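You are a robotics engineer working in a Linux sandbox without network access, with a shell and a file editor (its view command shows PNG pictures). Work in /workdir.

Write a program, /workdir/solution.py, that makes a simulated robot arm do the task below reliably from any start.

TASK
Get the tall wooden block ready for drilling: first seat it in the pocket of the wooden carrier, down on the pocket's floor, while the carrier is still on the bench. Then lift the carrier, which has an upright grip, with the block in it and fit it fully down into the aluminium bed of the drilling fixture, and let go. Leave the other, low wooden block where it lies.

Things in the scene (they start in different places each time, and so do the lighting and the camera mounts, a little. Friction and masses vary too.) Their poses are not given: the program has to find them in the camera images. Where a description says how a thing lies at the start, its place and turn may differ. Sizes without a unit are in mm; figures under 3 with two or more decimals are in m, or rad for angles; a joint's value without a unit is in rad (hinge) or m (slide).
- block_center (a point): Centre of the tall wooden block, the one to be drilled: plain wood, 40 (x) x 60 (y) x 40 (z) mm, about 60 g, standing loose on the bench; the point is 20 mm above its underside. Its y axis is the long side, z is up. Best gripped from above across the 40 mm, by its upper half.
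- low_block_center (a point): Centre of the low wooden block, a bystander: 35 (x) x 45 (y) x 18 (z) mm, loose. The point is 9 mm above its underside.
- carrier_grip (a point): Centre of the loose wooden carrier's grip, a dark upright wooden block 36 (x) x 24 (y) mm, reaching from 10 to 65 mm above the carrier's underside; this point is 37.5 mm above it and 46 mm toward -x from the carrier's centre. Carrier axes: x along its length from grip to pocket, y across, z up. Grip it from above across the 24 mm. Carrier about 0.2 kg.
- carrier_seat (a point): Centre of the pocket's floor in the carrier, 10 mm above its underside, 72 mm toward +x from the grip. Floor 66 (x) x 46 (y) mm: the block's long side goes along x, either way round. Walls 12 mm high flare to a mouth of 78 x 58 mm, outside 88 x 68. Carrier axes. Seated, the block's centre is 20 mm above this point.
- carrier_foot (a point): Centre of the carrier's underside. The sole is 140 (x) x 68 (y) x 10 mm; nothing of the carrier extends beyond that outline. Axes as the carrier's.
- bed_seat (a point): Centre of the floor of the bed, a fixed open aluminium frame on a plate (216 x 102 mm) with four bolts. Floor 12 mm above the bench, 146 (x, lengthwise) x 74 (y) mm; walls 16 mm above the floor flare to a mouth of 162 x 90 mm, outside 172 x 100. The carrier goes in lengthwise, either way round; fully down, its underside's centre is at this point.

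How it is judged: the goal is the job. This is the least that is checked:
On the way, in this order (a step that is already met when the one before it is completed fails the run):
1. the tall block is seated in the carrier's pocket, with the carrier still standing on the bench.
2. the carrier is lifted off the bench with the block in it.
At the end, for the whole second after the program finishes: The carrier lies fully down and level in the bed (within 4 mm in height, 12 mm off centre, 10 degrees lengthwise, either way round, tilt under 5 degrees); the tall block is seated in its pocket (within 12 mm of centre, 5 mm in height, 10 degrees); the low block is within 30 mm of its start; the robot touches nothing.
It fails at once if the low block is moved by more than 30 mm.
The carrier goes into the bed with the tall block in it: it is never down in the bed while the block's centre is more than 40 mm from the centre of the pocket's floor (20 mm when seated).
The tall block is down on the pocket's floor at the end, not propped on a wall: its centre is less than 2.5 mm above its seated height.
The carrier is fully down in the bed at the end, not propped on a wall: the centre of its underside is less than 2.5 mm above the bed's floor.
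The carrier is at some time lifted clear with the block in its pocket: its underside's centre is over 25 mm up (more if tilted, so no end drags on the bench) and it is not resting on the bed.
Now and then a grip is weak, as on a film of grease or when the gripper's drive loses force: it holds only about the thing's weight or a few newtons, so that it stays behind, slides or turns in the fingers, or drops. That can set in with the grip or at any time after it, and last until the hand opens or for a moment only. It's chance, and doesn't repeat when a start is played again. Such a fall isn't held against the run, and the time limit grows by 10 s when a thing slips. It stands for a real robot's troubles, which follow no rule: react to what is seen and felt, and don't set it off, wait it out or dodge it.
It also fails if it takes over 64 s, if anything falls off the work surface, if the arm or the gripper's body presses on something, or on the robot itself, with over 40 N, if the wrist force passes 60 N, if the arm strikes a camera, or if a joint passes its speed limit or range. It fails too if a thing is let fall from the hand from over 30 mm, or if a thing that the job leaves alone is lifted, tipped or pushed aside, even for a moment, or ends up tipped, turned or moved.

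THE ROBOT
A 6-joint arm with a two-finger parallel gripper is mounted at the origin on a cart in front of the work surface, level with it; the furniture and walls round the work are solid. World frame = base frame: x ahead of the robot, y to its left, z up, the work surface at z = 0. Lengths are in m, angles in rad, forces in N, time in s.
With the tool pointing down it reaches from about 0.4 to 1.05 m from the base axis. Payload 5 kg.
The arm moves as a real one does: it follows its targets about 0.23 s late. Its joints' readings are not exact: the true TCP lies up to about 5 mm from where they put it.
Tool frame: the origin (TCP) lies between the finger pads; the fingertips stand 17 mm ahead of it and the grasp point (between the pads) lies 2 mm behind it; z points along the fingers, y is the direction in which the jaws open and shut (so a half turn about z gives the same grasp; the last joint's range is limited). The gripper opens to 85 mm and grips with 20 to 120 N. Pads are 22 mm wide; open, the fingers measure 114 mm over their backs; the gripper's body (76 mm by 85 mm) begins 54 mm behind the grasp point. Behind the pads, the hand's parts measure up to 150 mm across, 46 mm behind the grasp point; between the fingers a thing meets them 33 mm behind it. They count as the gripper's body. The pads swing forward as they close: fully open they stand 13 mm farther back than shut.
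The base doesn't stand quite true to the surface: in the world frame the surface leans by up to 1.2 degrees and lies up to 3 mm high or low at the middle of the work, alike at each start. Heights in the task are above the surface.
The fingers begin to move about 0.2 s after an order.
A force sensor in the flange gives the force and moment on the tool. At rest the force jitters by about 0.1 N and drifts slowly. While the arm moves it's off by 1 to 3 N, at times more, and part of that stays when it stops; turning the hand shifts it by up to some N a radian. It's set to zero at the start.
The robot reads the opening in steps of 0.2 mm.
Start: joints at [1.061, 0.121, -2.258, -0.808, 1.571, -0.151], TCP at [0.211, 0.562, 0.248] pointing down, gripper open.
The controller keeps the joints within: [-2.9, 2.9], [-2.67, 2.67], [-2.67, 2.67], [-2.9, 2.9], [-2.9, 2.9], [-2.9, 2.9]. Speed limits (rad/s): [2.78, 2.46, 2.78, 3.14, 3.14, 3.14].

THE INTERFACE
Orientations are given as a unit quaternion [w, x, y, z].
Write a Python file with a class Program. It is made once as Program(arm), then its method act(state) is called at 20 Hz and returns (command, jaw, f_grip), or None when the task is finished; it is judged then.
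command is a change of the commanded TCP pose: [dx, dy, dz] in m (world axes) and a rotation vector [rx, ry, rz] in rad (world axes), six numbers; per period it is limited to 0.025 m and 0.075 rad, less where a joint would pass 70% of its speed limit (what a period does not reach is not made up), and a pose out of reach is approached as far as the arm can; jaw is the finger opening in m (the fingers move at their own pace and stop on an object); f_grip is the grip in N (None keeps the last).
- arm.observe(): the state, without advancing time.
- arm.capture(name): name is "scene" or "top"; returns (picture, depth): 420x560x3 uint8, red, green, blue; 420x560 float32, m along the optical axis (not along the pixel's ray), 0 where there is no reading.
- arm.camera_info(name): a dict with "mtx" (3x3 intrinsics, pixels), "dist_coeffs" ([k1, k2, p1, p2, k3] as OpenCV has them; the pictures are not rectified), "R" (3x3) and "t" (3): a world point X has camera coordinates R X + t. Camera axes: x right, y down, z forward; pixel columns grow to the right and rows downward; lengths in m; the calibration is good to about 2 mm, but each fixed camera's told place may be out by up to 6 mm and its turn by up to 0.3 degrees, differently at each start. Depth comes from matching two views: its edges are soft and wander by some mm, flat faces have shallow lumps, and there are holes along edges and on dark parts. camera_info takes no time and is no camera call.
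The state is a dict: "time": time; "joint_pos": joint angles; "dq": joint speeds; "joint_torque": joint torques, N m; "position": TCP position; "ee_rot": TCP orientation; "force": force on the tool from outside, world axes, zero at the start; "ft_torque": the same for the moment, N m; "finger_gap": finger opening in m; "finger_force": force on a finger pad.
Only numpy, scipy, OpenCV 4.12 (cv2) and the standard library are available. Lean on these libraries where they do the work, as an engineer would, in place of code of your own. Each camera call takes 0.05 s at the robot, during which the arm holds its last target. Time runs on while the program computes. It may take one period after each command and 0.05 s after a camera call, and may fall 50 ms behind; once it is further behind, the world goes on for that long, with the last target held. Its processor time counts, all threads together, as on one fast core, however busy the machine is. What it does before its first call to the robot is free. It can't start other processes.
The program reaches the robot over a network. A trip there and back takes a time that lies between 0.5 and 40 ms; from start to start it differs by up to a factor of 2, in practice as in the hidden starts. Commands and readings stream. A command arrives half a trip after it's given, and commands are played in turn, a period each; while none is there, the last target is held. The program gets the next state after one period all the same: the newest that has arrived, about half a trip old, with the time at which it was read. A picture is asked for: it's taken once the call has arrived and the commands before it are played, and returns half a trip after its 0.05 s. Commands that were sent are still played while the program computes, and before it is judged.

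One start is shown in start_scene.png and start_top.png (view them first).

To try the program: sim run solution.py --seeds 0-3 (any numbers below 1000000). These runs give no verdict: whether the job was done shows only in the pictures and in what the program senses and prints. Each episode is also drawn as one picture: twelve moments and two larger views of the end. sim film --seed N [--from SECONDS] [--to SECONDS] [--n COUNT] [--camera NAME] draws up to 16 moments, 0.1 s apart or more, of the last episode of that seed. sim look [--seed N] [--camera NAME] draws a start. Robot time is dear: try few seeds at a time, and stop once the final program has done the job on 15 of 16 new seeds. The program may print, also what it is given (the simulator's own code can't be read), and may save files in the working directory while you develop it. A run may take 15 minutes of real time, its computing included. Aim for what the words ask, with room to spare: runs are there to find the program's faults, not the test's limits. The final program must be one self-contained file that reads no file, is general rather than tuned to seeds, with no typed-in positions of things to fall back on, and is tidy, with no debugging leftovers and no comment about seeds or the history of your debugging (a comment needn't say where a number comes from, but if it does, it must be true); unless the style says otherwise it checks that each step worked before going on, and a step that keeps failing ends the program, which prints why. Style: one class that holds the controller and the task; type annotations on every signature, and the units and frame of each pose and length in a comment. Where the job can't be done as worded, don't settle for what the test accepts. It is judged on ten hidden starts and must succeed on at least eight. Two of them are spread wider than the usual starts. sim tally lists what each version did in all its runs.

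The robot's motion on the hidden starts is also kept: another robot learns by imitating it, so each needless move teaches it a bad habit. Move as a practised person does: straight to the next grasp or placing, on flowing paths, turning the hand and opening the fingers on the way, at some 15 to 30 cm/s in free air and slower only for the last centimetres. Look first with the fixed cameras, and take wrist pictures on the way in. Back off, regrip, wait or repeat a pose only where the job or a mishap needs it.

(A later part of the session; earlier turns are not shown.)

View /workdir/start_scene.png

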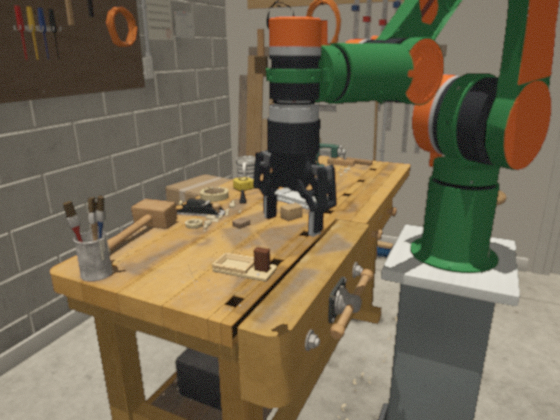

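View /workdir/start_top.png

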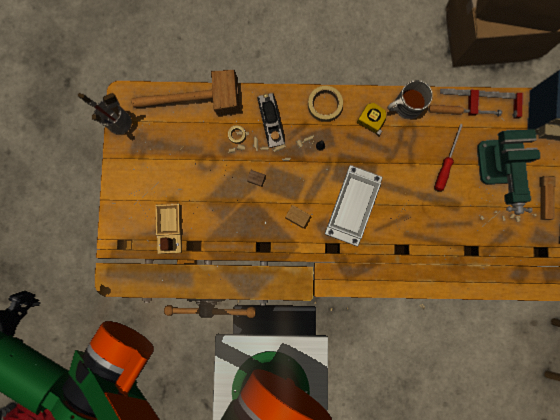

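```bash
cd /workdir && cat -n solution.py | sed -n 1,420p
```

```bash
cd /workdir && cat -n solution.py | sed -n '421,$p'
```

```bash
cd /workdir && cat dev/t6.py dev/t7.py dev/ed.py dev/wrap.py; ls data data/old | head -80
```

```text
     1	"""Seat the tall block in the carrier, then fit the loaded carrier into the fixture's bed.
     2	
     3	Units: m, rad, s, N, N m. Frames:
     4	  world   the robot's base frame, in which it reports and is commanded.
     5	  bench   the world as the top camera sees it, levelled so that the bench top is z = 0.
     6	  thing   origin at the centre of a thing's underside, x along its length, z up.
     7	  hand    origin at the TCP, y along the jaws' travel, z up the tool (against the fingers).
     8	A pose is [x, y, z, yaw, pitch, roll] (m, intrinsic ZYX rad) of a thing or of the hand, in the
     9	bench frame. The camera's error in placing the bench frame is measured by sighting the round
    10	cap of the wrist, and is taken off every command.
    11	"""
    12	from collections import deque
    13	from collections.abc import Callable, Generator
    14	from typing import Any
    15	
    16	import cv2
    17	import numpy as np
    18	from scipy import fft, ndimage, optimize
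    19	from scipy.spatial.transform import Rotation
    20	
    21	Array = np.ndarray
    22	Steps = Generator[Array, None, Any]  # yields one command per period, returns an outcome
    23	Handling = tuple[float, Array, Array, Array]  # cost, hand poses at grasp and at seat, the seated pose
    24	Watch = Callable[[], str | None]  # tells why a motion must stop, or None to go on
    25	
    26	# Each thing as level slices, lowest first; m, thing frame: centre x, length, width, height,
    27	# hole's length, hole's width.
    28	FACES = {
    29	    "block": [(0, 0.060, 0.040, height, 0, 0) for height in (0.01, 0.025, 0.04)],
    30	    "carrier": [(0, 0.140, 0.068, 0.010, 0, 0), (0.026, 0.088, 0.068, 0.022, 0.072, 0.052)]
    31	    + [(-0.046, 0.036, 0.024, height, 0, 0) for height in (0.025, 0.045, 0.065)],
    32	    "bed": [(0, 0.216, 0.102, 0.012, 0, 0), (0, 0.172, 0.100, 0.028, 0.154, 0.082)],
    33	}
    34	FACES["loaded"] = FACES["carrier"] + [(0.026, 0.060, 0.040, height, 0, 0) for height in (0.035, 0.05)]
    35	# Outlines of the lit faces, m, thing frame: centre x, length, width, height, and +1 if the lit
    36	# face lies inside the outline, -1 if outside.
    37	OUTLINES = {
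    38	    "block": [(0, 0.060, 0.040, 0.040, 1)],
    39	    "carrier": [(0.026, 0.066, 0.046, 0.010, 1), (0.026, 0.078, 0.058, 0.022, -1),
    40	                (0.026, 0.088, 0.068, 0.022, 1), (-0.044, 0.052, 0.068, 0.010, 1)],
    41	    "bed": [(0, 0.146, 0.074, 0.012, 1), (0, 0.162, 0.090, 0.028, -1),
    42	            (0, 0.216, 0.102, 0.012, 1)],
    43	}
    44	OUTLINES["loaded"] = OUTLINES["carrier"][1:]
    45	SEAT = np.array([0.026, 0, 0.010])  # m, carrier frame: centre of the pocket's floor
    46	BED_SEAT = np.array([0, 0, 0.012])  # m, bed frame: centre of its floor
    47	LOADED_TOP = np.array([0.026, 0, 0.050])  # m, carrier frame: centre of the seated block's top
    48	GRASP = {"block": np.array([0, 0, 0.034]), "carrier": np.array([-0.046, 0, 0.048])}  # TCP, m, thing frame
    49	WIDTH = {"block": 0.040, "carrier": 0.024}  # m, between the pads
    50	OPENING = {"block": 0.068, "carrier": 0.060}  # m, of the jaws round it
    51	LEEWAY = {"block": 0.014, "carrier": 0.007}  # m, by which a grasp may be off centre
    52	GRIP = {"block": 35.0, "carrier": 80.0}  # N
    53	WALL = {"block": 0.012, "carrier": 0.016}  # m, height of the walls that it goes down between
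    54	PITCHES = np.linspace(-0.32, 0.32, 9)  # rad, about the jaws' axis: leaning reaches nearer the base
    55	OVERHANG = 0.10  # N m: the loaded carrier's moment about its grip
    56	SOFT_GRIP = 20.0  # N: lets a thing that hangs askew turn flat as it is set down
    57	
    58	# The height map of the part of the bench within reach: m, bench frame.
    59	CELL = 0.004
    60	MAP_ORIGIN = np.array([0.28, -0.576])
    61	MAP_SHAPE = (160, 288)
    62	DEPTH_BLUR = 1.5  # pixels, or about as many map cells: softness of edges in the depth picture
    63	
    64	# The robot, m.
    65	CAP_HEIGHT, CAP_RADIUS = 0.287, 0.0336  # the wrist's cap, on the hand's z axis
    66	ARM_SIDE = 0.0884  # the arm's plane from the base axis
    67	WRIST_BACK, WRIST_UP = 0.2575, 0.2145  # joint 4 from the TCP, with the tool pointing down
    68	SHOULDER_HEIGHT = 0.349
    69	FOLDED = 0.196  # shoulder to joint 4, with the elbow just short of its limit
    70	SENSOR_UP = 0.2  # the force sensor, on the hand's z axis
    71	FULL_OPENING = 0.085
    72	WRIST_RANGE = 2.75  # rad, of the last joint, with a margin
    73	TOOL_IN_HAND = Rotation.from_euler("x", np.pi)
    74	SWAY = 0.17  # N m about the hand's y axis per m/s^2 along its x axis, with the carrier in hand
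    75	PICTURE_AGE = 0.035  # s by which a picture is older than the state that follows it
    76	
    77	PERIOD = 0.05  # s
    78	LAG = 5  # periods that the arm is behind its commands
    79	TRAVEL, VERTICAL, ENTER, TOUCH = 0.27, 0.13, 0.010, 0.005  # m/s; a stop on a hard floor takes some 4 N per mm/s
    80	TURN = 1.1  # rad/s
    81	BLEND = 11  # periods over which a corner of a path is rounded
    82	CLEARANCE = 0.022  # m, under a carried thing
    83	OVERTRAVEL = 0.004  # m, how far below its expected height a floor is felt for
    84	ATTEMPTS = 5
    85	
    86	
    87	class Program:
    88	    """Finds the things, does the job, and after a mishap looks again and goes on from there."""
    89	
    90	    def __init__(self, arm: Any) -> None:
    91	        cv2.setNumThreads(1)
    92	        self.arm = arm
    93	        cells = np.moveaxis(np.indices(MAP_SHAPE), 0, -1)
    94	        self.grid = MAP_ORIGIN + (cells + 0.5) * CELL  # m, bench frame: x, y of each map cell
    95	        self.templates = {name: self.make_templates(name) for name in FACES}
    96	        self.cameras: dict[str, dict[str, Array]] = {}  # posed in the bench frame, once levelled
    97	        self.tilt = Rotation.identity()  # world point = tilt * bench point + rise - error
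    98	        self.rise = np.zeros(3)  # m, world frame
    99	        self.error = np.zeros(3)  # m, world frame: the hand as seen less the hand as reported
   100	        self.applied_error = np.zeros(3)  # m, world frame: the part of it eased in so far
   101	        self.fixed = np.zeros(MAP_SHAPE)  # m, bench frame: height map of all that stays put
   102	        self.things: dict[str, Array] = {}  # poses
   103	        self.target = np.zeros(6)  # the hand's commanded pose
   104	        self.sent = (np.zeros(3), Rotation.identity())  # the same for the TCP: m, world frame
   105	        self.held = np.eye(4)  # m: the held thing's frame in the hand frame
   106	        self.jaw, self.grip = FULL_OPENING, GRIP["block"]  # m, N
   107	        self.state: dict[str, Any] = {}
   108	        self.recent: deque[dict[str, Any]] = deque(maxlen=7)  # the last states, newest last
   109	        self.unloaded = 0.0  # N m: moment about the jaws' axis that means an empty hand
   110	        self.slid = False  # whether the held thing may have slid down in the fingers
   111	        self.steps = self.job()
   112	
   113	    def act(self, state: dict[str, Any]) -> tuple[Array, float, float] | None:
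   114	        self.state = state
   115	        self.recent.append(state)
   116	        try:
   117	            return next(self.steps), self.jaw, self.grip
   118	        except StopIteration:
   119	            print(f"Done after {state['time']:.1f} s.")
   120	        except RuntimeError as reason:
   121	            print(f"Stopped after {state['time']:.1f} s: {reason}.")
   122	        return None
   123	
   124	    # ------------------------------------------------------------------ the task
   125	
   126	    def job(self) -> Steps:
   127	        self.first_look()
   128	        for _ in range(ATTEMPTS):
   129	            mishap = None if self.block_is_seated() else (yield from self.seat_block())
   130	            mishap = mishap or (yield from self.fit_carrier())
   131	            if not mishap:
   132	                return
   133	            print(f"{self.state['time']:.1f} s: {mishap}; looking again.")
   134	            yield from self.look_again()
   135	            if self.block_is_seated() and self.carrier_is_in_bed():
   136	                return
   137	        raise RuntimeError(f"{ATTEMPTS} attempts failed, the last as {mishap}")
   138	
   139	    def seat_block(self) -> Steps:
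   140	        """Returns what went wrong, or None with the open hand round the seated block."""
   141	        if self.carrier_is_in_bed():
   142	            raise RuntimeError("the block is not seated, and must not be lifted with the carrier in the bed")
   143	        later = self.handlings("carrier")
   144	
   145	        def cost(way: Handling) -> float:
   146	            onward = min(effort + 2 * abs(grasp[3] - way[2][3]) for effort, grasp, *_ in later)
   147	            return way[0] + 0.5 * abs(way[1][3] - self.target[3]) + onward
   148	
   149	        _, grasp, _, seat = min(self.handlings("block"), key=cost)
   150	        return (yield from self.pick("block", grasp)) or (yield from self.place("block", seat))
   151	
   152	    def fit_carrier(self) -> Steps:
   153	        """Returns what went wrong, or None with the hand clear of the finished job."""
   154	        _, grasp, _, seat = min(self.handlings("carrier"), key=lambda way: way[0] + 2 * abs(way[1][3] - self.target[3]))
   155	        mishap = (yield from self.pick("carrier", grasp)) or (yield from self.place("carrier", seat))
   156	        if mishap:
   157	            return mishap
   158	        yield from self.follow(self.plan([(self.shifted(self.target, np.array([0, 0, 0.07])), VERTICAL)]))
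   159	        if not self.sees_block(self.things["carrier"]):
   160	            return "the block is not seen at its height in the bed"
   161	        yield from self.pause(LAG)
   162	        return None
   163	
   164	    def approach(self, grasp: Array) -> list[tuple[Array, float]]:
   165	        """Legs that bring the open hand to a grasp pose."""
   166	        if np.linalg.norm(grasp[:3] - self.target[:3]) < 0.09 and abs(grasp[3] - self.target[3]) < 0.3:
   167	            return [(grasp, VERTICAL)]  # from the seated block, straight along the carrier to its grip
   168	        above, near = (self.shifted(grasp, np.array([0, 0, height])) for height in (0.07, 0.015))
   169	        rise = [(self.raised(self.target, above[2] - self.target[2]), VERTICAL)] if self.target[2] < 0.09 else []
   170	        return rise + [(above, TRAVEL), (near, 0.1), (grasp, 0.06)]
   171	
   172	    def pick(self, name: str, grasp: Array) -> Steps:
   173	        """Takes the hand to the pose `grasp` and grips; returns what went wrong, or None."""
   174	        cramped = self.shortfall(self.raised(grasp, 0.015)) > 0
   175	        self.jaw = FULL_OPENING if cramped else OPENING[name]
   176	        legs = self.approach(grasp)
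   177	        path = self.plan(legs)
   178	        sighting = max(len(path) - 12, 0) if len(legs) > 1 else 0
   179	        mishap = yield from self.follow(path[:sighting], self.bumped)
   180	        if sighting and not mishap:
   181	            self.error = self.error + self.sight_hand()
   182	        mishap = mishap or (yield from self.follow(path[sighting:], self.bumped))
   183	        if mishap:
   184	            return mishap
   185	        self.jaw, self.grip = 0.0, GRIP[name]
   186	        yield from self.pause(LAG + 2)
   187	        self.unloaded = self.pad_moment()
   188	        # The hand stays where it is: this sighting only tells how the thing sits in it.
   189	        offset = self.sight_hand() * [1, 1, 0.5]
   190	        self.error, self.applied_error = self.error + offset, self.applied_error + offset
   191	        self.target = self.target + np.r_[offset, 0, 0, 0]
   192	        for _ in range(20):
   193	            if not self.weak() or self.recent[-2]["finger_force"] > 0.5 or self.slipped(name):
   194	                break
   195	            yield from self.pause(1)
   196	        if abs(self.state["finger_gap"] - WIDTH[name]) > 0.004:
   197	            return f"the jaws did not close on the {name}"
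   198	        self.halt()
   199	        self.slid = False
   200	        # The pads centre and square the thing; along them it stays where it was seen.
   201	        self.held = np.linalg.inv(self.matrix(grasp)) @ self.matrix(self.things[name])
   202	        off_centre = np.linalg.inv(self.matrix(self.hand_pose())) @ np.r_[grasp[:3], 1]  # m, hand frame
   203	        self.held[[0, 2], 3] += off_centre[[0, 2]]
   204	        if name == "carrier" and not self.sees_block(self.things[name]):
   205	            return "the block is not seen at its height in the pocket"
   206	        return None
   207	
   208	    def place(self, name: str, seat: Array) -> Steps:
   209	        """Carries the held thing to the pose `seat`, fits it and lets go.
   210	
   211	        Returns what went wrong, or None.
   212	        """
   213	        start = self.target
   214	        goal = self.unwound(self.matrix(seat) @ np.linalg.inv(self.held))
   215	        hover = self.raised(goal, WALL[name] + 0.007)
   216	        obstacles = self.fixed
   217	        if name == "block":
   218	            obstacles = np.maximum(obstacles, self.render("carrier", self.things["carrier"], self.grid))
   219	        height = self.highest_under(name, start, goal, obstacles) + CLEARANCE + goal[2] - seat[2]
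   220	        height = max(height, hover[2] + 0.013, start[2] + 0.04)
   221	        path = self.plan([(self.raised(start, height - start[2]), VERTICAL),
   222	                          (self.raised(goal, height - goal[2]), TRAVEL), (hover, 0.07),
   223	                          (self.raised(goal, 0.002), ENTER), (self.raised(goal, -OVERTRAVEL), TOUCH)])
   224	        arrival = np.flatnonzero(path[:, 2] > hover[2] - 0.001)[-1] + LAG
   225	        mishap = yield from self.carry(name, path[:arrival])
   226	        if mishap:
   227	            yield from self.set_down(name, start, goal)
   228	        else:
   229	            # Heights go on counting from where the thing stood, which is surer than a sighting.
   230	            self.error = self.error + self.sight_hand() * [1, 1, 0]
   231	            if name == "block" or self.sees_block(self.held_pose()):
   232	                mishap = yield from self.insert(name, path[arrival:], goal[2])
   233	            else:
   234	                mishap = "the carrier is askew in the hand or has lost the block"
   235	                yield from self.follow(self.plan([(self.raised(self.target, 0.025), VERTICAL)]))
   236	                yield from self.set_down(name, start, None)
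   237	        self.things[name] = self.held_pose() if mishap else seat
   238	        if name == "carrier":
   239	            self.things["block"] = self.shifted(self.things[name], SEAT)
   240	        yield from self.let_go(name)
   241	        return mishap
   242	
   243	    def carry(self, name: str, path: Array) -> Steps:
   244	        """Follows the path while the thing is held well; returns what went wrong, or None."""
   245	        lift_off = self.hand_pose()[2] + 0.015  # m, bench frame: TCP height with the thing aloft
   246	        allowance = 0.0  # m, added to the height for a thing that has slid
   247	        for pose in path:
   248	            allowance = min(allowance + 0.002 * self.slid, 0.014)
   249	            yield self.command(self.raised(pose, allowance))
   250	            aloft = self.hand_pose()[2] > lift_off
   251	            jolted = aloft and self.jolted()
   252	            self.slid |= jolted or self.weak()
   253	            mishap = self.slipped(name) or (self.bumped(3) if aloft else None)
   254	            if not mishap and name == "carrier":
   255	                # Its weight overhangs the grip, so it turns as soon as the grip gives.
   256	                if self.weak():
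   257	                    mishap = "the grip on the carrier is weak"
   258	                elif aloft and (self.sagged() or jolted) and not self.sees_block(self.held_pose(), if_hidden=jolted):
   259	                    mishap = "the carrier turned in the fingers"
   260	            if mishap:
   261	                self.halt()
   262	                return mishap
   263	        return None
   264	
   265	    def insert(self, name: str, path: Array, floor: float) -> Steps:
   266	        """Lowers the thing until it stands on its seat, giving way to the flared walls.
   267	
   268	        `floor` is the TCP height (m, bench frame) at which it should stand. Returns what went
   269	        wrong, or None.
   270	        """
   271	        rest = np.mean([state["force"] for state in self.recent][-4:], axis=0)  # N, world axes
   272	
   273	        def touched() -> str | None:
   274	            force = self.state["force"] - rest
   275	            if force[2] > 2.2:
   276	                return "touched"
   277	            if force[2] < 1:
   278	                rest[:] += 0.1 * force  # follows the sensor's drift
   279	                self.slid |= self.jolted()
   280	            return self.slipped(name)
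   281	
   282	        if self.slid:
   283	            path = self.descent(floor - OVERTRAVEL, 0.8 * ENTER)
   284	        for _ in range(3):
   285	            outcome = (yield from self.follow(path, touched)) or (yield from self.pause(LAG, touched))
   286	            if outcome != "touched":
   287	                return outcome or f"the {name} met no floor"
   288	            gap = self.hand_pose()[2] - floor
   289	            if gap < 0.0025:
   290	                break
   291	            yield from self.pause(2)
   292	            force = self.state["force"] - rest
   293	            sideways = np.hypot(*force[:2])
   294	            if sideways > max(0.5 * force[2], 2):  # on a wall, which flares 1 in 2
   295	                aside = self.target + np.r_[min(gap / 2 + 0.001, 0.004) * force[:2] / sideways, np.zeros(4)]
   296	                yield from self.follow(np.linspace(self.target, aside, 3)[1:])
   297	            elif force[2] > 2.2:  # on something level
   298	                break
   299	            yield from self.pause(LAG - 1)
   300	            path = self.descent(floor - OVERTRAVEL, TOUCH)
   301	        if gap > 0.0045 and name == "carrier":
   302	            yield from self.press_down(name, floor, TOUCH)
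   303	            gap = self.hand_pose()[2] - floor
   304	        # A thing that has slid in the fingers stands early, though not as early as on the rim.
   305	        allowed = WALL[name] - 0.003 if self.slid else 0.0045
   306	        return None if gap <= allowed else f"the {name} stopped {gap * 1000:.0f} mm above its seat"
   307	
   308	    def set_down(self, name: str, start: Array, goal: Array | None) -> Steps:
   309	        """Puts a badly held thing on the nearest free spot of its way from the hand pose `start`.
   310	
   311	        If it may go on toward the hand pose `goal`, the bed counts as free.
   312	        """
   313	        yield from self.pause(LAG, lambda: self.slipped(name))
   314	        if self.slipped(name):
   315	            return
   316	        obstacles, ends = self.fixed, [start]
   317	        if goal is not None:
   318	            obstacles = np.where(self.render("bed", self.things["bed"], self.grid) > 0, 0, obstacles)
   319	            ends.append(goal)
   320	        spots = [spot for end in ends
   321	                 for spot in np.linspace(self.target, self.raised(end, self.target[2] - end[2]), 20)]
   322	        spots.sort(key=lambda spot: np.linalg.norm(spot[:2] - self.target[:2]))
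   323	        spot = next((spot for spot in spots if self.highest_under(name, spot, spot, obstacles) < 0.009), spots[0])
   324	        if np.linalg.norm(spot - self.target) > 0.001:
   325	            yield from self.follow(self.plan([(spot, 0.15)]), lambda: self.slipped(name) or self.bumped())
   326	        yield from self.press_down(name, self.hand_pose()[2] - self.held_pose()[2], 0.8 * ENTER)
   327	
   328	    def press_down(self, name: str, floor: float, speed: float) -> Steps:
   329	        """Lowers the thing in a soft grip until it stands, at most to TCP height `floor` (m, bench frame)."""
   330	        self.grip = SOFT_GRIP
   331	        self.target = self.raised(self.target, 0.0015)  # the jaws ease only when nothing pries them
   332	        yield from self.pause(2 * LAG, lambda: self.slipped(name))
   333	        rest = self.state["force"][2]  # N
   334	        yield from self.follow(self.descent(floor, speed),
   335	                               lambda: "it stands" if self.state["force"][2] > rest + 8 else self.slipped(name))
   336	
   337	    def let_go(self, name: str) -> Steps:
   338	        self.jaw = OPENING[name]
   339	        for _ in range(20):
   340	            yield from self.pause(1)
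   341	            if self.state["finger_force"] < 1 and self.state["finger_gap"] > WIDTH[name] + 0.002:
   342	                self.recent.clear()
   343	                return
   344	        raise RuntimeError("the gripper does not open")
   345	
   346	    def look_again(self) -> Steps:
   347	        """Swings the empty hand out of the top camera's way and finds block and carrier anew."""
   348	        if self.jaw == 0:
   349	            yield from self.let_go("block")
   350	        bearings = [np.arctan2(*self.things[name][1::-1]) for name in ("block", "carrier")]
   351	        now = np.arctan2(*self.target[1::-1])
   352	        up = self.raised(self.target, max(0.125 - self.target[2], 0))
   353	        legs = [(up, VERTICAL)]
   354	        for bearing in sorted((max(bearings) + 0.7, min(bearings) - 0.7), key=lambda side: abs(side - now)):
   355	            aside = np.array([0.48 * np.cos(bearing), 0.48 * np.sin(bearing), 0.16, up[3] + bearing - now, 0, 0])
   356	            yield from self.follow(self.plan(legs + [(aside, TRAVEL)]))
   357	            missing = self.find_again()
   358	            if not missing:
   359	                return
   360	            legs = []
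   361	        raise RuntimeError(f"the {missing} is not found from either side")
   362	
   363	    def find_again(self) -> str | None:
   364	        """Finds carrier and block, which may lie on other things; returns the one not found, if any."""
   365	        picture, depth = self.capture_top()
   366	        heights = self.height_map(depth)
   367	        moved = np.clip(heights - self.fixed, 0, None)
   368	        moved[(heights > 0.12) | (self.fixed > 0.035)] = 0
   369	        kind = min(("carrier", "loaded"), key=lambda kind: self.match(kind, moved)[1])
   370	        carrier = self.locate(kind, moved, picture, depth, ["bed"])
   371	        if carrier is None:
   372	            return "carrier"
   373	        self.things["carrier"] = carrier
   374	        moved = np.clip(heights - self.render("carrier", carrier, self.grid), 0, moved)
   375	        block = self.locate("block", moved, picture, depth, ["bed", "carrier"])
   376	        if block is None:
   377	            return "block"
   378	        self.things["block"] = block
   379	        return None
   380	
   381	    def block_is_seated(self) -> bool:
   382	        return self.rests_at(self.things["block"], self.shifted(self.things["carrier"], SEAT))
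   383	
   384	    def carrier_is_in_bed(self) -> bool:
   385	        return self.rests_at(self.things["carrier"], self.shifted(self.things["bed"], BED_SEAT))
   386	
   387	    @staticmethod
   388	    def rests_at(pose: Array, seat: Array) -> bool:
   389	        """Whether a thing's pose is that of its seat, either way round."""
   390	        off = pose - seat
   391	        return bool(np.hypot(*off[:2]) < 0.009 and abs(off[2]) < 0.004 and abs(np.sin(off[3])) < 0.15)
   392	
   393	    # ------------------------------------------------------------------ feeling
   394	
   395	    def slipped(self, name: str) -> str | None:
   396	        return f"the {name} slipped out" if self.state["finger_gap"] < WIDTH[name] - 0.005 else None
   397	
   398	    def weak(self) -> bool:
   399	        return self.state["finger_force"] < self.grip / 2
   400	
   401	    def jolted(self) -> bool:
   402	        """Whether the pads' force has just jumped, as it does when a thing shifts between them."""
   403	        return abs(self.recent[-1]["finger_force"] - self.recent[-2]["finger_force"]) > 0.35
   404	
   405	    def bumped(self, periods: int = 6) -> str | None:
   406	        """Tells if the force on the hand has jumped within the last periods."""
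   407	        before = self.recent[max(len(self.recent) - 1 - periods, 0)]
   408	        return "the hand met something" if np.linalg.norm(self.state["force"] - before["force"]) > 8 else None
   409	
   410	    def pad_moment(self) -> float:
   411	        """Moment of the load about the hand's y axis over the last readings, without its sway, N m."""
   412	        states = list(self.recent)[-4:]
   413	        times = [state["time"] - self.state["time"] for state in states]
   414	        acceleration = 2 * np.linalg.lstsq(np.vander(times, 3), [state["position"] for state in states])[0][0]
   415	        force, moment = (np.mean([state[key] for state in states], axis=0) for key in ("force", "ft_torque"))
   416	        x, y, z = self.matrix(self.hand_pose())[:3, :3].T
   417	        return float((moment + np.cross(SENSOR_UP * z, force * [0, 0, 1])) @ y - SWAY * acceleration @ x)
   418	
   419	    def sagged(self) -> bool:
   420	        """Whether the moment of the carrier's overhanging weight has suddenly gone from the fingers."""
```

```text
   421	        side = np.sign(self.held[0, 0])
   422	        missing = OVERHANG - (self.pad_moment() - self.unloaded) * side  # N m
   423	        gone = missing > 0.65 * OVERHANG
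   424	        self.unloaded -= missing * side * (1 if gone else 0.06)  # follows the sensor's drift
   425	        return gone
   426	
   427	    # ------------------------------------------------------------------ poses
   428	
   429	    @staticmethod
   430	    def matrix(pose: Array) -> Array:
   431	        frame = np.eye(4)
   432	        frame[:3, :3], frame[:3, 3] = Rotation.from_euler("ZYX", pose[3:]).as_matrix(), pose[:3]
   433	        return frame
   434	
   435	    @staticmethod
   436	    def pose_of(frame: Array) -> Array:
   437	        return np.r_[frame[:3, 3], Rotation.from_matrix(frame[:3, :3]).as_euler("ZYX")]
   438	
   439	    @staticmethod
   440	    def shifted(pose: Array, offset: Array) -> Array:
   441	        """The pose moved by `offset`, m, in its own frame."""
   442	        return np.r_[pose[:3] + Rotation.from_euler("ZYX", pose[3:]).apply(offset), pose[3:]]
   443	
   444	    @staticmethod
   445	    def raised(pose: Array, height: float) -> Array:
   446	        """The pose moved up by `height`, m, in the bench frame."""
   447	        return pose + [0, 0, height, 0, 0, 0]
   448	
   449	    @staticmethod
   450	    def half_turned(pose: Array) -> Array:
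   451	        return pose * [1, 1, 1, 1, -1, -1] + [0, 0, 0, np.pi, 0, 0]
   452	
   453	    def hand_pose(self) -> Array:
   454	        """Where the hand is now, by its joints and the last sighting."""
   455	        turn = self.tilt.inv() * Rotation.from_quat(self.state["ee_rot"], scalar_first=True) * TOOL_IN_HAND
   456	        place = self.tilt.inv().apply(self.state["position"] + self.error - self.rise)
   457	        return np.r_[place, turn.as_euler("ZYX")]
   458	
   459	    def held_pose(self) -> Array:
   460	        return self.pose_of(self.matrix(self.hand_pose()) @ self.held)
   461	
   462	    def handlings(self, name: str) -> list[Handling]:
   463	        """The ways to grip a thing and seat it, costed by their turning, leaning and lack of reach."""
   464	        support, spot = ("carrier", SEAT) if name == "block" else ("bed", BED_SEAT)
   465	        seat = self.shifted(self.things[support], spot)
   466	        ways = []
   467	        for pitch in PITCHES:
   468	            for yaw in (0, np.pi):
   469	                hold = self.matrix(self.raised(np.r_[GRASP[name], yaw, pitch, 0], 0.011 * abs(pitch)))
   470	                grasp = self.unwound(self.matrix(self.things[name]) @ hold)
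   471	                for seated in (seat, self.half_turned(seat)):
   472	                    goal = self.unwound(self.matrix(seated) @ hold)
   473	                    stops = np.array([self.raised(grasp, 0.015), self.raised(goal, 0.025)])
   474	                    cost = (abs(goal[3] - grasp[3]) + 4 * abs(pitch)
   475	                            + np.sum((np.clip(self.shortfall(stops) + 0.003, 0, None) / [LEEWAY[name], 0.004]) ** 2)
   476	                            + 100 * np.sum(abs(self.heading(stops) - stops[:, 3]) > WRIST_RANGE))
   477	                    ways.append((float(cost), grasp, goal, seated))
   478	        return ways
   479	
   480	    def unwound(self, frame: Array) -> Array:
   481	        """A hand frame as a pose, with the yaw in the turn that the last joint covers."""
   482	        pose = self.pose_of(frame)
   483	        pose[3] -= 2 * np.pi * np.round((pose[3] - self.heading(pose)) / (2 * np.pi))
   484	        return pose
   485	
   486	    @staticmethod
   487	    def heading(points: Array) -> Array:
   488	        """The first joint's angle (rad) that puts points (m) in the arm's plane."""
   489	        x, y = points[..., 0], points[..., 1]
   490	        return np.arctan2(y, x) - np.arcsin(ARM_SIDE / np.hypot(x, y))
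   491	
   492	    def shortfall(self, poses: Array) -> Array:
   493	        """By how much hand poses are too near the base for the elbow to fold, m; negative in reach."""
   494	        up = (self.tilt * Rotation.from_euler("ZYX", poses[..., 3:])).apply([0, 0, 1])
   495	        wrist = self.tilt.apply(poses[..., :3]) + self.rise - self.applied_error + WRIST_UP * up  # world frame
   496	        heading = self.heading(wrist)
   497	        lean = np.arctan2(up[..., 0] * np.cos(heading) + up[..., 1] * np.sin(heading), up[..., 2])
   498	        out = wrist[..., 0] * np.cos(heading) + wrist[..., 1] * np.sin(heading) - WRIST_BACK * np.cos(lean)
   499	        over = wrist[..., 2] + WRIST_BACK * np.sin(lean) - SHOULDER_HEIGHT
   500	        return np.sqrt(np.clip(FOLDED ** 2 - over ** 2, 0, None)) - out
   501	
   502	    def highest_under(self, name: str, start: Array, end: Array, heights: Array) -> float:
   503	        """The highest point of a height map (m) that the held thing passes over between two hand poses."""
   504	        _, length, width, *_ = FACES[name][0]
   505	        corners = np.array([[-1, -1], [-1, 1], [1, 1], [1, -1]]) * [length / 2 + 0.012, width / 2 + 0.012]
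   506	        swept = np.zeros(MAP_SHAPE, np.uint8)
   507	        for pose in self.leg(start, end, 1 if start is end else 24):
   508	            frame = self.matrix(pose) @ self.held
   509	            cells = (corners @ frame[:2, :2].T + frame[:2, 3] - MAP_ORIGIN) / CELL
   510	            cv2.fillConvexPoly(swept, cells[:, ::-1].astype(np.int32), 1)
   511	        return float(heights[swept > 0].max(initial=0))
   512	
   513	    # ------------------------------------------------------------------ moving
   514	
   515	    def leg(self, start: Array, end: Array, count: int) -> Array:
   516	        """`count` hand poses on the line to `end`, bowed outward where it is too near the base."""
   517	        share = np.linspace(0, 1, count + 1)[1:]
   518	        poses = start + share[:, None] * (end - start)
   519	        if np.hypot(*(end - start)[:2]) < 0.1:
   520	            return poses
   521	        radius = np.hypot(poses[:, 0], poses[:, 1])
   522	        lack = np.clip(self.shortfall(poses) + 0.005, 0, None)
   523	        arch = 4 * share * (1 - share)
   524	        poses[:, :2] *= (1 + np.max(lack / np.maximum(arch, 0.5)) * arch / radius)[:, None]
   525	        return poses
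   526	
   527	    def plan(self, legs: list[tuple[Array, float]], blend: int = BLEND) -> Array:
   528	        """One hand pose per period through the legs (end pose, m/s), with the corners rounded."""
   529	        path = self.target[None]
   530	        for end, speed in legs:
   531	            change = end - path[-1]
   532	            duration = max(np.linalg.norm(change[:3]) / speed, np.linalg.norm(change[3:]) / TURN)
   533	            path = np.vstack([path, self.leg(path[-1], end, max(int(np.ceil(duration / PERIOD)), 1))])
   534	        window = np.hanning(blend + 2)[1:-1]
   535	        path = np.pad(path, ((blend // 2, blend // 2), (0, 0)), "edge")
   536	        return ndimage.convolve1d(path, window / window.sum(), axis=0, mode="nearest")[1:]
   537	
   538	    def descent(self, height: float, speed: float) -> Array:
   539	        """A path straight down to a TCP height (m, bench frame) at `speed` (m/s)."""
   540	        return self.plan([(self.raised(self.target, min(height - self.target[2], 0)), speed)], blend=3)
   541	
   542	    def command(self, pose: Array) -> Array:
   543	        """The change of the TCP's commanded pose (m and rad, world axes) that takes the hand to `pose`."""
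   544	        self.applied_error += np.clip(self.error - self.applied_error, -0.0012, 0.0012)
   545	        place = self.tilt.apply(pose[:3]) + self.rise - self.applied_error
   546	        # The elbow's limit is kept here, so that no part of a command is lost in the robot.
   547	        place[:2] *= 1 + max(self.shortfall(pose), 0) / np.hypot(*place[:2])
   548	        turn = self.tilt * Rotation.from_euler("ZYX", pose[3:]) * TOOL_IN_HAND
   549	        change = np.r_[place - self.sent[0], (turn * self.sent[1].inv()).as_rotvec()]
   550	        change /= max(1, np.linalg.norm(change[:3]) / 0.024, np.linalg.norm(change[3:]) / 0.07)
   551	        self.sent = (self.sent[0] + change[:3], Rotation.from_rotvec(change[3:]) * self.sent[1])
   552	        self.target = pose
   553	        return change
   554	
   555	    def follow(self, path: Array, watch: Watch | None = None) -> Steps:
   556	        """Plays the hand poses; returns the watch's reason for stopping short, or None."""
   557	        for pose in path:
   558	            yield self.command(pose)
   559	            reason = watch() if watch else None
   560	            if reason:
   561	                self.halt()
   562	                return reason
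   563	        return None
   564	
   565	    def pause(self, periods: int, watch: Watch | None = None) -> Steps:
   566	        return (yield from self.follow(np.tile(self.target, (periods, 1)), watch))
   567	
   568	    def halt(self) -> None:
   569	        """Stops descending: the part of a descent that the arm has yet to play is taken back."""
   570	        self.target = self.raised(self.target, max(self.hand_pose()[2] + 0.0003 - self.target[2], 0))
   571	
   572	    # ------------------------------------------------------------------ seeing
   573	
   574	    def first_look(self) -> None:
   575	        """Levels the cameras on the bench and finds the things."""
   576	        for name in ("top", "scene"):
   577	            camera = dict(self.arm.camera_info(name))
   578	            pixels = np.indices((560, 420), np.float32).T.reshape(-1, 1, 2)
   579	            rays = cv2.undistortPoints(pixels, camera["mtx"], camera["dist_coeffs"]).reshape(420, 560, 2)
   580	            camera["rays"] = np.dstack([rays, np.ones((420, 560), np.float32)])
   581	            self.cameras[name] = camera
   582	        picture, depth = self.capture_top()
   583	        self.tilt, self.rise = self.level("top", depth)
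   584	        self.level("scene", self.arm.capture("scene")[1])
   585	        rest = self.height_map(depth)
   586	        for name in ("bed", "carrier", "block"):
   587	            pose = self.locate(name, rest, picture, depth, [])
   588	            if pose is None:
   589	                raise RuntimeError(f"the {name} is not found")
   590	            self.things[name] = pose
   591	            footprint = self.render(name, pose, self.grid) > 0.002
   592	            rest[ndimage.binary_dilation(footprint, iterations=3)] = 0
   593	        self.fixed = np.maximum(cv2.blur(rest, (2, 2)), self.render("bed", self.things["bed"], self.grid))
   594	        self.sent = (self.state["position"], Rotation.from_quat(self.state["ee_rot"], scalar_first=True))
   595	        self.target = self.hand_pose()
   596	
   597	    def capture_top(self) -> tuple[Array, Array]:
   598	        """The last of three top pictures, and their mean depth (m, 0 where unknown)."""
   599	        shots = [self.arm.capture("top") for _ in range(3)]
   600	        depths = np.array([depth for _, depth in shots])
   601	        count = np.count_nonzero(depths, axis=0)
   602	        return shots[-1][0], np.where(count > 1, depths.sum(axis=0) / np.maximum(count, 1), 0)
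   603	
   604	    def points(self, name: str, depth: Array, window: tuple[slice, slice] = np.s_[:, :]) -> Array:
   605	        """The points (m, in the frame that the camera is posed in) of a window's pixels; NaN in holes."""
   606	        camera = self.cameras[name]
   607	        depth = np.where(depth[window] > 0, depth[window], np.nan)
   608	        return (camera["rays"][window] * depth[..., None] - camera["t"]) @ camera["R"]
   609	
   610	    def project(self, name: str, points: Array) -> Array:
   611	        """Column and row of points given in m, bench frame."""
   612	        camera = self.cameras[name]
   613	        local = points @ camera["R"].T + camera["t"]
   614	        plane = local[..., :2] / local[..., 2:]
   615	        square = np.sum(plane ** 2, axis=-1, keepdims=True)
   616	        k1, k2 = camera["dist_coeffs"][:2]
   617	        return plane * (1 + square * (k1 + square * k2)) * np.diag(camera["mtx"])[:2] + camera["mtx"][:2, 2]
   618	
   619	    def window(self, name: str, centre: Array, radius: float) -> tuple[slice, slice]:
   620	        """The rows and columns that show a ball (m, bench frame)."""
   621	        camera = self.cameras[name]
   622	        size = radius * camera["mtx"][0, 0] / (camera["R"] @ centre + camera["t"])[2]
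   623	        column, row = self.project(name, centre)
   624	        return tuple(slice(int(max(middle - size, 0)), int(max(middle + size, 0))) for middle in (row, column))
   625	
   626	    def level(self, name: str, depth: Array) -> tuple[Rotation, Array]:
   627	        """Poses a camera in the bench frame; returns that frame's turn and origin (m) in the world."""
   628	        points = self.points(name, depth, np.s_[::2, ::2]).reshape(-1, 3)
   629	        cells = (points[:, :2] - MAP_ORIGIN) / CELL
   630	        points = points[np.all((cells > 0) & (cells < MAP_SHAPE), axis=1) & (abs(points[:, 2]) < 0.025)]
   631	        if len(points) < 500:
   632	            raise RuntimeError(f"the {name} camera does not see the bench")
   633	        design = np.c_[points[:, :2], np.ones(len(points))]
   634	        on_bench = np.ones(len(points), bool)
   635	        for band in (0.010, 0.006, 0.005, 0.005, 0.005):
   636	            plane = np.linalg.lstsq(design[on_bench], points[on_bench, 2], rcond=None)[0]
   637	            on_bench = abs(points[:, 2] - design @ plane) < band
   638	        tilt, rise = Rotation.from_rotvec([plane[1], -plane[0], 0]), np.array([0, 0, plane[2]])
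   639	        camera = self.cameras[name]
   640	        camera["R"], camera["t"] = camera["R"] @ tilt.as_matrix(), camera["R"] @ rise + camera["t"]
   641	        return tilt, rise
   642	
   643	    def height_map(self, depth: Array) -> Array:
   644	        """Height (m, bench frame) of each map cell; an unseen cell takes its nearest neighbour's."""
   645	        points = self.points("top", depth).reshape(-1, 3)
   646	        cells = (points[:, :2] - MAP_ORIGIN) / CELL
   647	        inside = np.all((cells > 0) & (cells < MAP_SHAPE), axis=1) & (abs(points[:, 2] - 0.07) < 0.13)
   648	        index = np.ravel_multi_index(cells[inside].astype(int).T, MAP_SHAPE)
   649	        size = np.prod(MAP_SHAPE)
   650	        count = np.bincount(index, minlength=size).reshape(MAP_SHAPE)
   651	        total = np.bincount(index, np.maximum(points[inside, 2], -0.003), size).reshape(MAP_SHAPE)
   652	        nearest = ndimage.distance_transform_edt(count == 0, return_distances=False, return_indices=True)
   653	        return (total / np.maximum(count, 1))[tuple(nearest)]
   654	
   655	    def render(self, name: str, pose: Array, spots: Array, slant: Array | None = None) -> Array:
   656	        """Heights at which lines meet a thing, 0 beside it; m, bench frame.
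   657	
   658	        The lines rise from the x, y of `spots` on the bench, plumb or by `slant` (dx/dz, dy/dz).
   659	        """
   660	        axes = Rotation.from_euler("ZYX", pose[3:]).as_matrix()
   661	        feet = (spots - pose[:2]) @ axes[:2] - pose[2] * axes[2]  # m, thing frame
   662	        lines = axes[2] if slant is None else axes[2] + slant @ axes[:2]
   663	        heights = np.zeros(spots.shape[:-1])
   664	        for centre, length, width, height, hole_length, hole_width in FACES[name]:
   665	            z = (height - feet[..., 2]) / lines[..., 2]
   666	            along = abs(feet[..., 0] + z * lines[..., 0] - centre)
   667	            across = abs(feet[..., 1] + z * lines[..., 1])
   668	            inset = np.minimum(length / 2 - along, width / 2 - across)
   669	            if hole_length:
   670	                inset = np.minimum(inset, np.maximum(along - hole_length / 2, across - hole_width / 2))
   671	            heights += np.clip(inset / CELL + 0.5, 0, 1) * np.clip(z - heights, 0, None)
   672	        return heights
   673	
   674	    def make_templates(self, name: str) -> list[tuple[float, Array, Array, float]]:
   675	        """For each yaw (rad): the spectra of a thing's height map and of its surroundings, and its energy."""
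   676	        grid = self.grid - self.grid[MAP_SHAPE[0] // 2, MAP_SHAPE[1] // 2]
   677	        templates = []
   678	        for yaw in np.radians(np.arange(0, 180 if name in ("block", "bed") else 360, 10)):
   679	            sharp = self.render(name, np.array([0, 0, 0, yaw, 0, 0]), grid)
   680	            region = ndimage.distance_transform_edt(sharp < 0.004) <= 3
   681	            heights = cv2.GaussianBlur(sharp, (0, 0), DEPTH_BLUR) * region
   682	            spectra = [fft.rfft2(fft.ifftshift(layer).astype(np.float32)).conj() for layer in (heights, region)]
   683	            templates.append((yaw, *spectra, float(np.sum(heights ** 2))))
   684	        return templates
   685	
   686	    def match(self, name: str, heights: Array) -> tuple[Array, float]:
   687	        """The level pose at which a thing best explains a height map, and the share left unexplained."""
   688	        linear, square = (fft.rfft2(layer.astype(np.float32)) for layer in (heights, heights ** 2))
   689	        best_pose, best = np.zeros(6), np.inf
   690	        for yaw, shape, region, energy in self.templates[name]:
   691	            misfit = fft.irfft2(square * region - 2 * linear * shape)[10:-10, 10:-10] / energy + 1
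   692	            row, column = np.unravel_index(misfit.argmin(), misfit.shape)
   693	            if misfit[row, column] < best:
   694	                best_pose, best = np.r_[self.grid[row + 10, column + 10], 0, yaw, 0, 0], misfit[row, column]
   695	        return best_pose, float(best)
   696	
   697	    def locate(self, name: str, heights: Array, picture: Array, depth: Array,
   698	               supports: list[str]) -> Array | None:
   699	        """A thing's pose: sought in a height map, then fitted to the top camera's depth and picture.
   700	
   701	        It lies flat on the bench, unless `supports` names things that it may rest on.
   702	        """
   703	        pose, misfit = self.match(name, heights)
   704	        if misfit > 0.5:
   705	            return None
   706	        if name == "block" and supports:
   707	            carrier = self.things["carrier"]
   708	            if np.hypot(*(pose - self.shifted(carrier, LOADED_TOP))[:2]) < 0.015:
   709	                # Too small for the depth to show its tilt, the block is taken to lean as its pocket does.
   710	                pose = self.shifted(carrier, SEAT) + [0, 0, 0, np.arctan(np.tan(pose[3] - carrier[3])), 0, 0]
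   711	        flat = not supports
   712	        if supports:
   713	            pose = self.fit_depth(name, pose, depth, supports, list(range(4 if name == "block" else 6)))
   714	            for level, band in ((0, 0.005),) if name == "block" else ((0, 0.003), (BED_SEAT[2], 0.003)):
   715	                if abs(pose[2] - level) < band and np.hypot(*pose[4:]) < 0.12:
   716	                    pose[[2, 4, 5]], flat = (level, 0, 0), True
   717	        if flat:
   718	            pose = self.fit_depth(name, pose, depth, supports, [0, 1, 3])
   719	        return self.fit_outlines(name, pose, picture)
   720	
   721	    def fit_depth(self, name: str, pose: Array, depth: Array, supports: list[str], free: list[int]) -> Array:
   722	        """Refines the `free` elements of a pose so that the thing's blurred shape fits the top camera's depth."""
   723	        window = self.window("top", pose[:3] + [0, 0, 0.02], np.hypot(*FACES[name][0][1:3]) / 2 + 0.02)
   724	        camera = self.cameras["top"]
   725	        eye, rays = -camera["t"] @ camera["R"], camera["rays"][window] @ camera["R"]
   726	        slant = rays[..., :2] / rays[..., 2:]
   727	        spots = eye[:2] - eye[2] * slant
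   728	        seen = self.points("top", depth, window)[..., 2]
   729	        known = abs(seen - 0.05) < 0.06
   730	        under = np.zeros(seen.shape)
   731	        for support in supports:
   732	            under = np.maximum(under, self.render(support, self.things[support], spots, slant))
   733	        units = np.diag([0.001, 0.001, 0.001, 0.02, 0.02, 0.02])[free]
   734	
   735	        def misfit(step: Array) -> Array:
   736	            shape = np.maximum(self.render(name, pose + step @ units, spots, slant), under)
   737	            return (cv2.GaussianBlur(shape, (0, 0), DEPTH_BLUR) - seen)[known] / 0.003
   738	
   739	        fit = optimize.least_squares(misfit, np.zeros(len(units)), loss="soft_l1", ftol=1e-3, max_nfev=25)
   740	        return pose + fit.x @ units
   741	
   742	    def fit_outlines(self, name: str, pose: Array, picture: Array) -> Array:
   743	        """Refines x, y and yaw so that the colour of the thing's lit faces ends at their outlines."""
   744	        edges, inward, faces = [], [], []  # m, thing frame
   745	        for centre, length, width, height, side in OUTLINES[name]:
   746	            middle, half = np.array([centre, 0, height]), np.array([length, width, 0]) / 2
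   747	            for axis in (0, 1):
   748	                for along in np.linspace(-0.85, 0.85, int(half[1 - axis] / 0.003)):
   749	                    for sign in (-1, 1):
   750	                        spot = half * [*np.roll([sign, along], axis), 0]
   751	                        edges.append(middle + spot)
   752	                        inward.append(-np.eye(3)[axis] * sign * side)
   753	                        if side > 0:
   754	                            faces.append(middle + 0.7 * spot)
   755	        spread = np.array([0.005, 0.005, 0.009 / FACES[name][0][1]])
   756	        return self.fit_edges(pose, np.array(edges), np.array(inward), np.array(faces), spread, (7, 7, 7), picture)[0]
   757	
   758	    def fit_edges(self, pose: Array, edges: Array, inward: Array, faces: Array, spread: Array,
   759	                  counts: tuple[int, int, int], picture: Array) -> tuple[Array, float]:
   760	        """Moves a pose so that in the top picture the colour at `faces` ends at `edges`.
   761	
   762	        These are points (m) in the pose's frame; `inward` are the edges' unit normals. The search
   763	        tries `counts` values within `spread` of x, y (m) and yaw (rad), then narrows. Returns the
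   764	        pose and the share of the edges that show.
   765	        """
   766	        axes = Rotation.from_euler("ZYX", pose[3:])
   767	        columns, rows = np.round(self.project("top", pose[:3] + axes.apply(faces))).astype(int).T
   768	        colours = picture[rows.clip(0, 419), columns.clip(0, 559)].astype(np.float32)
   769	        brightness = colours.sum(axis=1)
   770	        colour = np.median(colours[brightness >= np.percentile(brightness, 60)], axis=0)
   771	        window = self.window("top", pose[:3], 0.16)
   772	        unlike = np.minimum(np.linalg.norm(picture[window] - colour, axis=2) / np.linalg.norm(colour), 0.3)
   773	        probes = axes.apply(np.vstack([edges + 0.002 * inward, edges - 0.002 * inward]))
   774	
   775	        def contrast(steps: Array) -> Array:
   776	            x, y, yaw = (steps * spread).T[..., None]
   777	            spots = np.stack(np.broadcast_arrays(x + probes[:, 0] - yaw * probes[:, 1],
   778	                                                 y + probes[:, 1] + yaw * probes[:, 0], probes[:, 2]), -1)
   779	            pixels = self.project("top", pose[:3] + spots) - [window[1].start, window[0].start]
   780	            inside, outside = np.hsplit(cv2.remap(unlike, pixels.astype(np.float32), None, cv2.INTER_LINEAR), 2)
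   781	            return outside - inside
   782	
   783	        best, size = np.zeros(3), 1.0
   784	        for shape in (counts, (5, 5, 5), (3, 3, 3)):
   785	            steps = best + size * np.stack(np.meshgrid(*(np.linspace(-1, 1, n) for n in shape)), -1).reshape(-1, 3)
   786	            best = steps[np.argmax(contrast(steps).mean(axis=1) - 0.005 * np.sum(steps ** 2, axis=1))]
   787	            size *= 1.8 / (shape[0] - 1) if shape is counts else 0.27
   788	        return pose + np.insert(best * spread, [2, 3, 3], 0), float(np.mean(contrast(best[None]) > 0.1))
   789	
   790	    def sight_hand(self) -> Array:
   791	        """How far the wrist's cap is seen from where it is believed to be (m, world axes); 0 if hidden."""
   792	        before = self.state
   793	        picture, depth = self.arm.capture("top")
   794	        self.state = self.arm.observe()
   795	        velocity = (self.state["position"] - before["position"]) / max(self.state["time"] - before["time"], PERIOD)
   796	        believed = self.shifted(self.hand_pose(), np.array([0, 0, CAP_HEIGHT]))
   797	        believed[:3] -= velocity * PICTURE_AGE
   798	        points = self.points("top", depth, self.window("top", believed[:3], 0.04)).reshape(-1, 3)
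   799	        points = (points - believed[:3]) @ self.matrix(believed)[:3, :3]  # m, hand axes, from the cap
   800	        face = points[(np.hypot(points[:, 0], points[:, 1]) < 0.02) & (abs(points[:, 2]) < 0.02)]
   801	        if len(face) > 50:
   802	            cap = self.shifted(believed, np.array([0, 0, np.median(face[:, 2])]))
   803	            angles = np.linspace(0, 2 * np.pi, 48, endpoint=False)
   804	            ring = np.c_[np.cos(angles), np.sin(angles), np.zeros(48)]
   805	            cap, showing = self.fit_edges(cap, CAP_RADIUS * ring, -ring, 0.014 * ring,
   806	                                          np.array([0.018, 0.018, 0]), (19, 19, 1), picture)
   807	            if showing > 0.5:
   808	                return self.tilt.apply(cap[:3] - believed[:3])
   809	        print("The wrist's cap is hidden; going on with its last sighting.")
   810	        return np.zeros(3)
   811	
   812	    def sees_block(self, carrier: Array, if_hidden: bool = True) -> bool:
   813	        """Whether the scene camera sees the block as high as a carrier at this pose would have it."""
   814	        depth = self.arm.capture("scene")[1]
   815	        top = self.matrix(self.shifted(carrier, LOADED_TOP))
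   816	        points = self.points("scene", depth, self.window("scene", top[:3, 3], 0.06)).reshape(-1, 3)
   817	        points = (points - top[:3, 3]) @ top[:3, :3]  # m, carrier axes, from the block's top
   818	        heights = points[np.all(abs(points - [0, 0, -0.009]) < [0.036, 0.036, 0.021], axis=1), 2]
   819	        if len(heights) > 25 and np.percentile(heights, 90) > -0.013:
   820	            return True
   821	        camera = self.cameras["scene"]
   822	        distance = (camera["R"] @ top[:3, 3] + camera["t"])[2]
   823	        hidden = np.mean(depth[self.window("scene", top[:3, 3], 0.02)] < distance - 0.05) > 0.5
   824	        return bool(hidden and if_hidden)
```

```text
import sys; sys.path[:0]=['.','dev']
from t3 import *
for f in sorted(glob.glob('data/r*.pkl')+glob.glob('data/old/r*.pkl')):
    d,G=looks(f)
    if not G: continue
    p=Q(Arm(d)); p.out=[]; p.state=d['state']; p.first_look()
    for g in G:
        p.out=[]; d['top']=g; r=p.find_again(); print(f[-10:],r,p.out[0][0],p.things['carrier']*K,(p.things['block']-p.shifted(p.things['carrier'],S.SEAT))[:4]*K[:4],p.block_is_seated(),p.carrier_is_in_bed())
import sys; sys.path[:0]=['.','dev']
from t3 import *
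d,G=looks(sys.argv[1]); p=Q(Arm(d)); p.out=[]; p.state=d['state']; p.first_look(); T=[];U=[]
def hv(g):
    d['top']=g; pic,dep=p.capture_top(); w=p.window('top',p.things['bed'][:3],.15); z=p.points('top',dep,w)[...,2]; return cv2.resize(cv2.applyColorMap(np.nan_to_num(np.clip((z+.01)/.09*255,0,255)).astype(np.uint8),cv2.COLORMAP_TURBO),(440,440),interpolation=0)
T.append(tile(p,'bed',p.things['bed'],p.pic,5,44)); U.append(hv(d['top']))
for g in G:
    d['top']=g; p.find_again(); T.append(tile(p,'loaded',p.things['carrier'],p.pic,5,44)); U.append(hv(g)); print(p.things['carrier']*K)
cv2.imwrite('dev/a.png',np.vstack([np.hstack(T),np.hstack(U)]))
import re
s=open('/workdir/solution.py').read()
def rep(a,b):
    global s
    assert s.count(a)>=1,a
    s=s.replace(a,b)
def method(name,new):
    global s
    m=re.search(r'(    @staticmethod\n)?    def '+name+r'\(.*?(?=\n    (def |@|# -----)|\Z)',s,re.S); assert m,name
    s=s[:m.start()]+new.strip('\n')+'\n'+s[m.end():]
def save(): open('/workdir/solution.py','w').write(s)

import pickle as _pk, time as _t
np.set_printoptions(precision=1,suppress=True,linewidth=200)
_Base=Program
class _Arm:
    def __init__(s,a,p): s.a=a; s.p=p; s.caps=[]
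    def observe(s): return s.a.observe()
    def camera_info(s,n): return s.a.camera_info(n)
    def capture(s,n):
        r=s.a.capture(n); s.caps.append((n,s.p.state['time'],r)); return r
class Program(_Base):
    def __init__(s,arm): super().__init__(_Arm(arm,s)); s.log=[]; s.tag=''; s.first=None
    def say(s,*a): print('%.2f'%s.state['time'],*a)
    def fault(s,r): return r
    def act(s,st):
        r=super().act(st)
        if r is not None: r=s.fault(r)
        s.log.append(dict(st,target=s.target.copy(),hand=s.hand_pose(),sent=s.sent[0].copy(),jaw=s.jaw,tag=s.tag,load=(s.pad_moment()-s.unloaded)*np.sign(s.held[0,0]) if len(s.recent)>3 else 0))
        if r is None or np.linalg.norm(st['force'])>48:
            n=f'/workdir/data/r{_t.time_ns()}.pkl'; print(n)
            _pk.dump(dict(log=s.log,caps=s.arm.caps,info={n:s.arm.camera_info(n) for n in('top','scene')},things=s.things),open(n,'wb'))
        return r
    def show(s): s.say({k:(v*[1e3,1e3,1e3,57.3,57.3,57.3]).round(1).tolist() for k,v in s.things.items()})
    def first_look(s): super().first_look(); s.show()
    def look_again(s): s.tag='look'; yield from super().look_again(); s.show()
    def pick(s,n,l): s.tag="pick "+n; s.say("grasp",(l[3:5]*57.3).round()); r=yield from super().pick(n,l); s.say('picked',n,r,s.held[:3,3]*1e3,'err',s.error*1e3); return r
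    def carry(s,n,p):
        s.tag='carry '+n; k=len(s.log); r=yield from super().carry(n,p)
        L=[l['load'] for l in s.log[k+14:]] or [0]
        if n=='carrier' or r or s.slid: s.say('carried',r,'weak',s.slid,'load %.3f..%.3f'%(min(L),max(L)))
        return r
    def insert(s,n,p,f):
        s.tag='insert '+n; k=len(s.log); r=yield from super().insert(n,p,f); s.say('inserted',r,'gap %.1f'%((s.hand_pose()[2]-f)*1e3),'ticks',len(s.log)-k,'weak',s.slid,'err',s.error*1e3,'xy',(s.hand_pose()-s.target)[:2]*1e3); s.tag='release'; return r
    def sees_block(s,c,if_hidden=True):
        r=super().sees_block(c,if_hidden); depth=s.arm.caps[-1][2][1]
        top=s.matrix(s.shifted(c,LOADED_TOP)); P=(s.points("scene",depth,s.window("scene",top[:3,3],.06)).reshape(-1,3)-top[:3,3])@top[:3,:3]
        h=P[np.all(abs(P-[0,0,-.009])<[.036,.036,.021],axis=1),2]
        s.say('  sees',r,len(h),'%.1f'%(np.percentile(h,90)*1e3) if len(h) else ''); return r
    def sight_hand(s):
        return super().sight_hand()
data:
e1799216390828945361.pkl
e1799216391923152284.pkl
g1799216225984691046.pkl
g1799216226043474888.pkl
g1799216226062851161.pkl
g1799216226083873756.pkl
g1799216233327545778.pkl
g1799216233433400533.pkl
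g1799216233667090910.pkl
g1799216234158592172.pkl
old
r1799217960440556964.pkl
r1799217964807875348.pkl
r1799218008064165227.pkl
r1799218038133894525.pkl

data/old:
r1799216901924119295.pkl
r1799216903352291086.pkl
r1799216909087578648.pkl
r1799216910375396540.pkl
r1799217156187693438.pkl
r1799217156223375034.pkl
r1799217156466623168.pkl
r1799217159960397227.pkl
r1799217171449452444.pkl
r1799217171691654297.pkl
r1799217175518126814.pkl
r1799217269596766874.pkl
r1799217401096722641.pkl
r1799217409520627136.pkl
r1799217410325626832.pkl
r1799217414437886623.pkl
r1799217416904190897.pkl
r1799217425845205442.pkl
r1799217427220881536.pkl
r1799217434845244229.pkl
r1799217637100000883.pkl
r1799217644923152699.pkl
r1799217645123595192.pkl
r1799217645504856655.pkl
r1799217738563059325.pkl
r1799217764657430669.pkl
r1799217844929733164.pkl
r1799217869333393279.pkl
```

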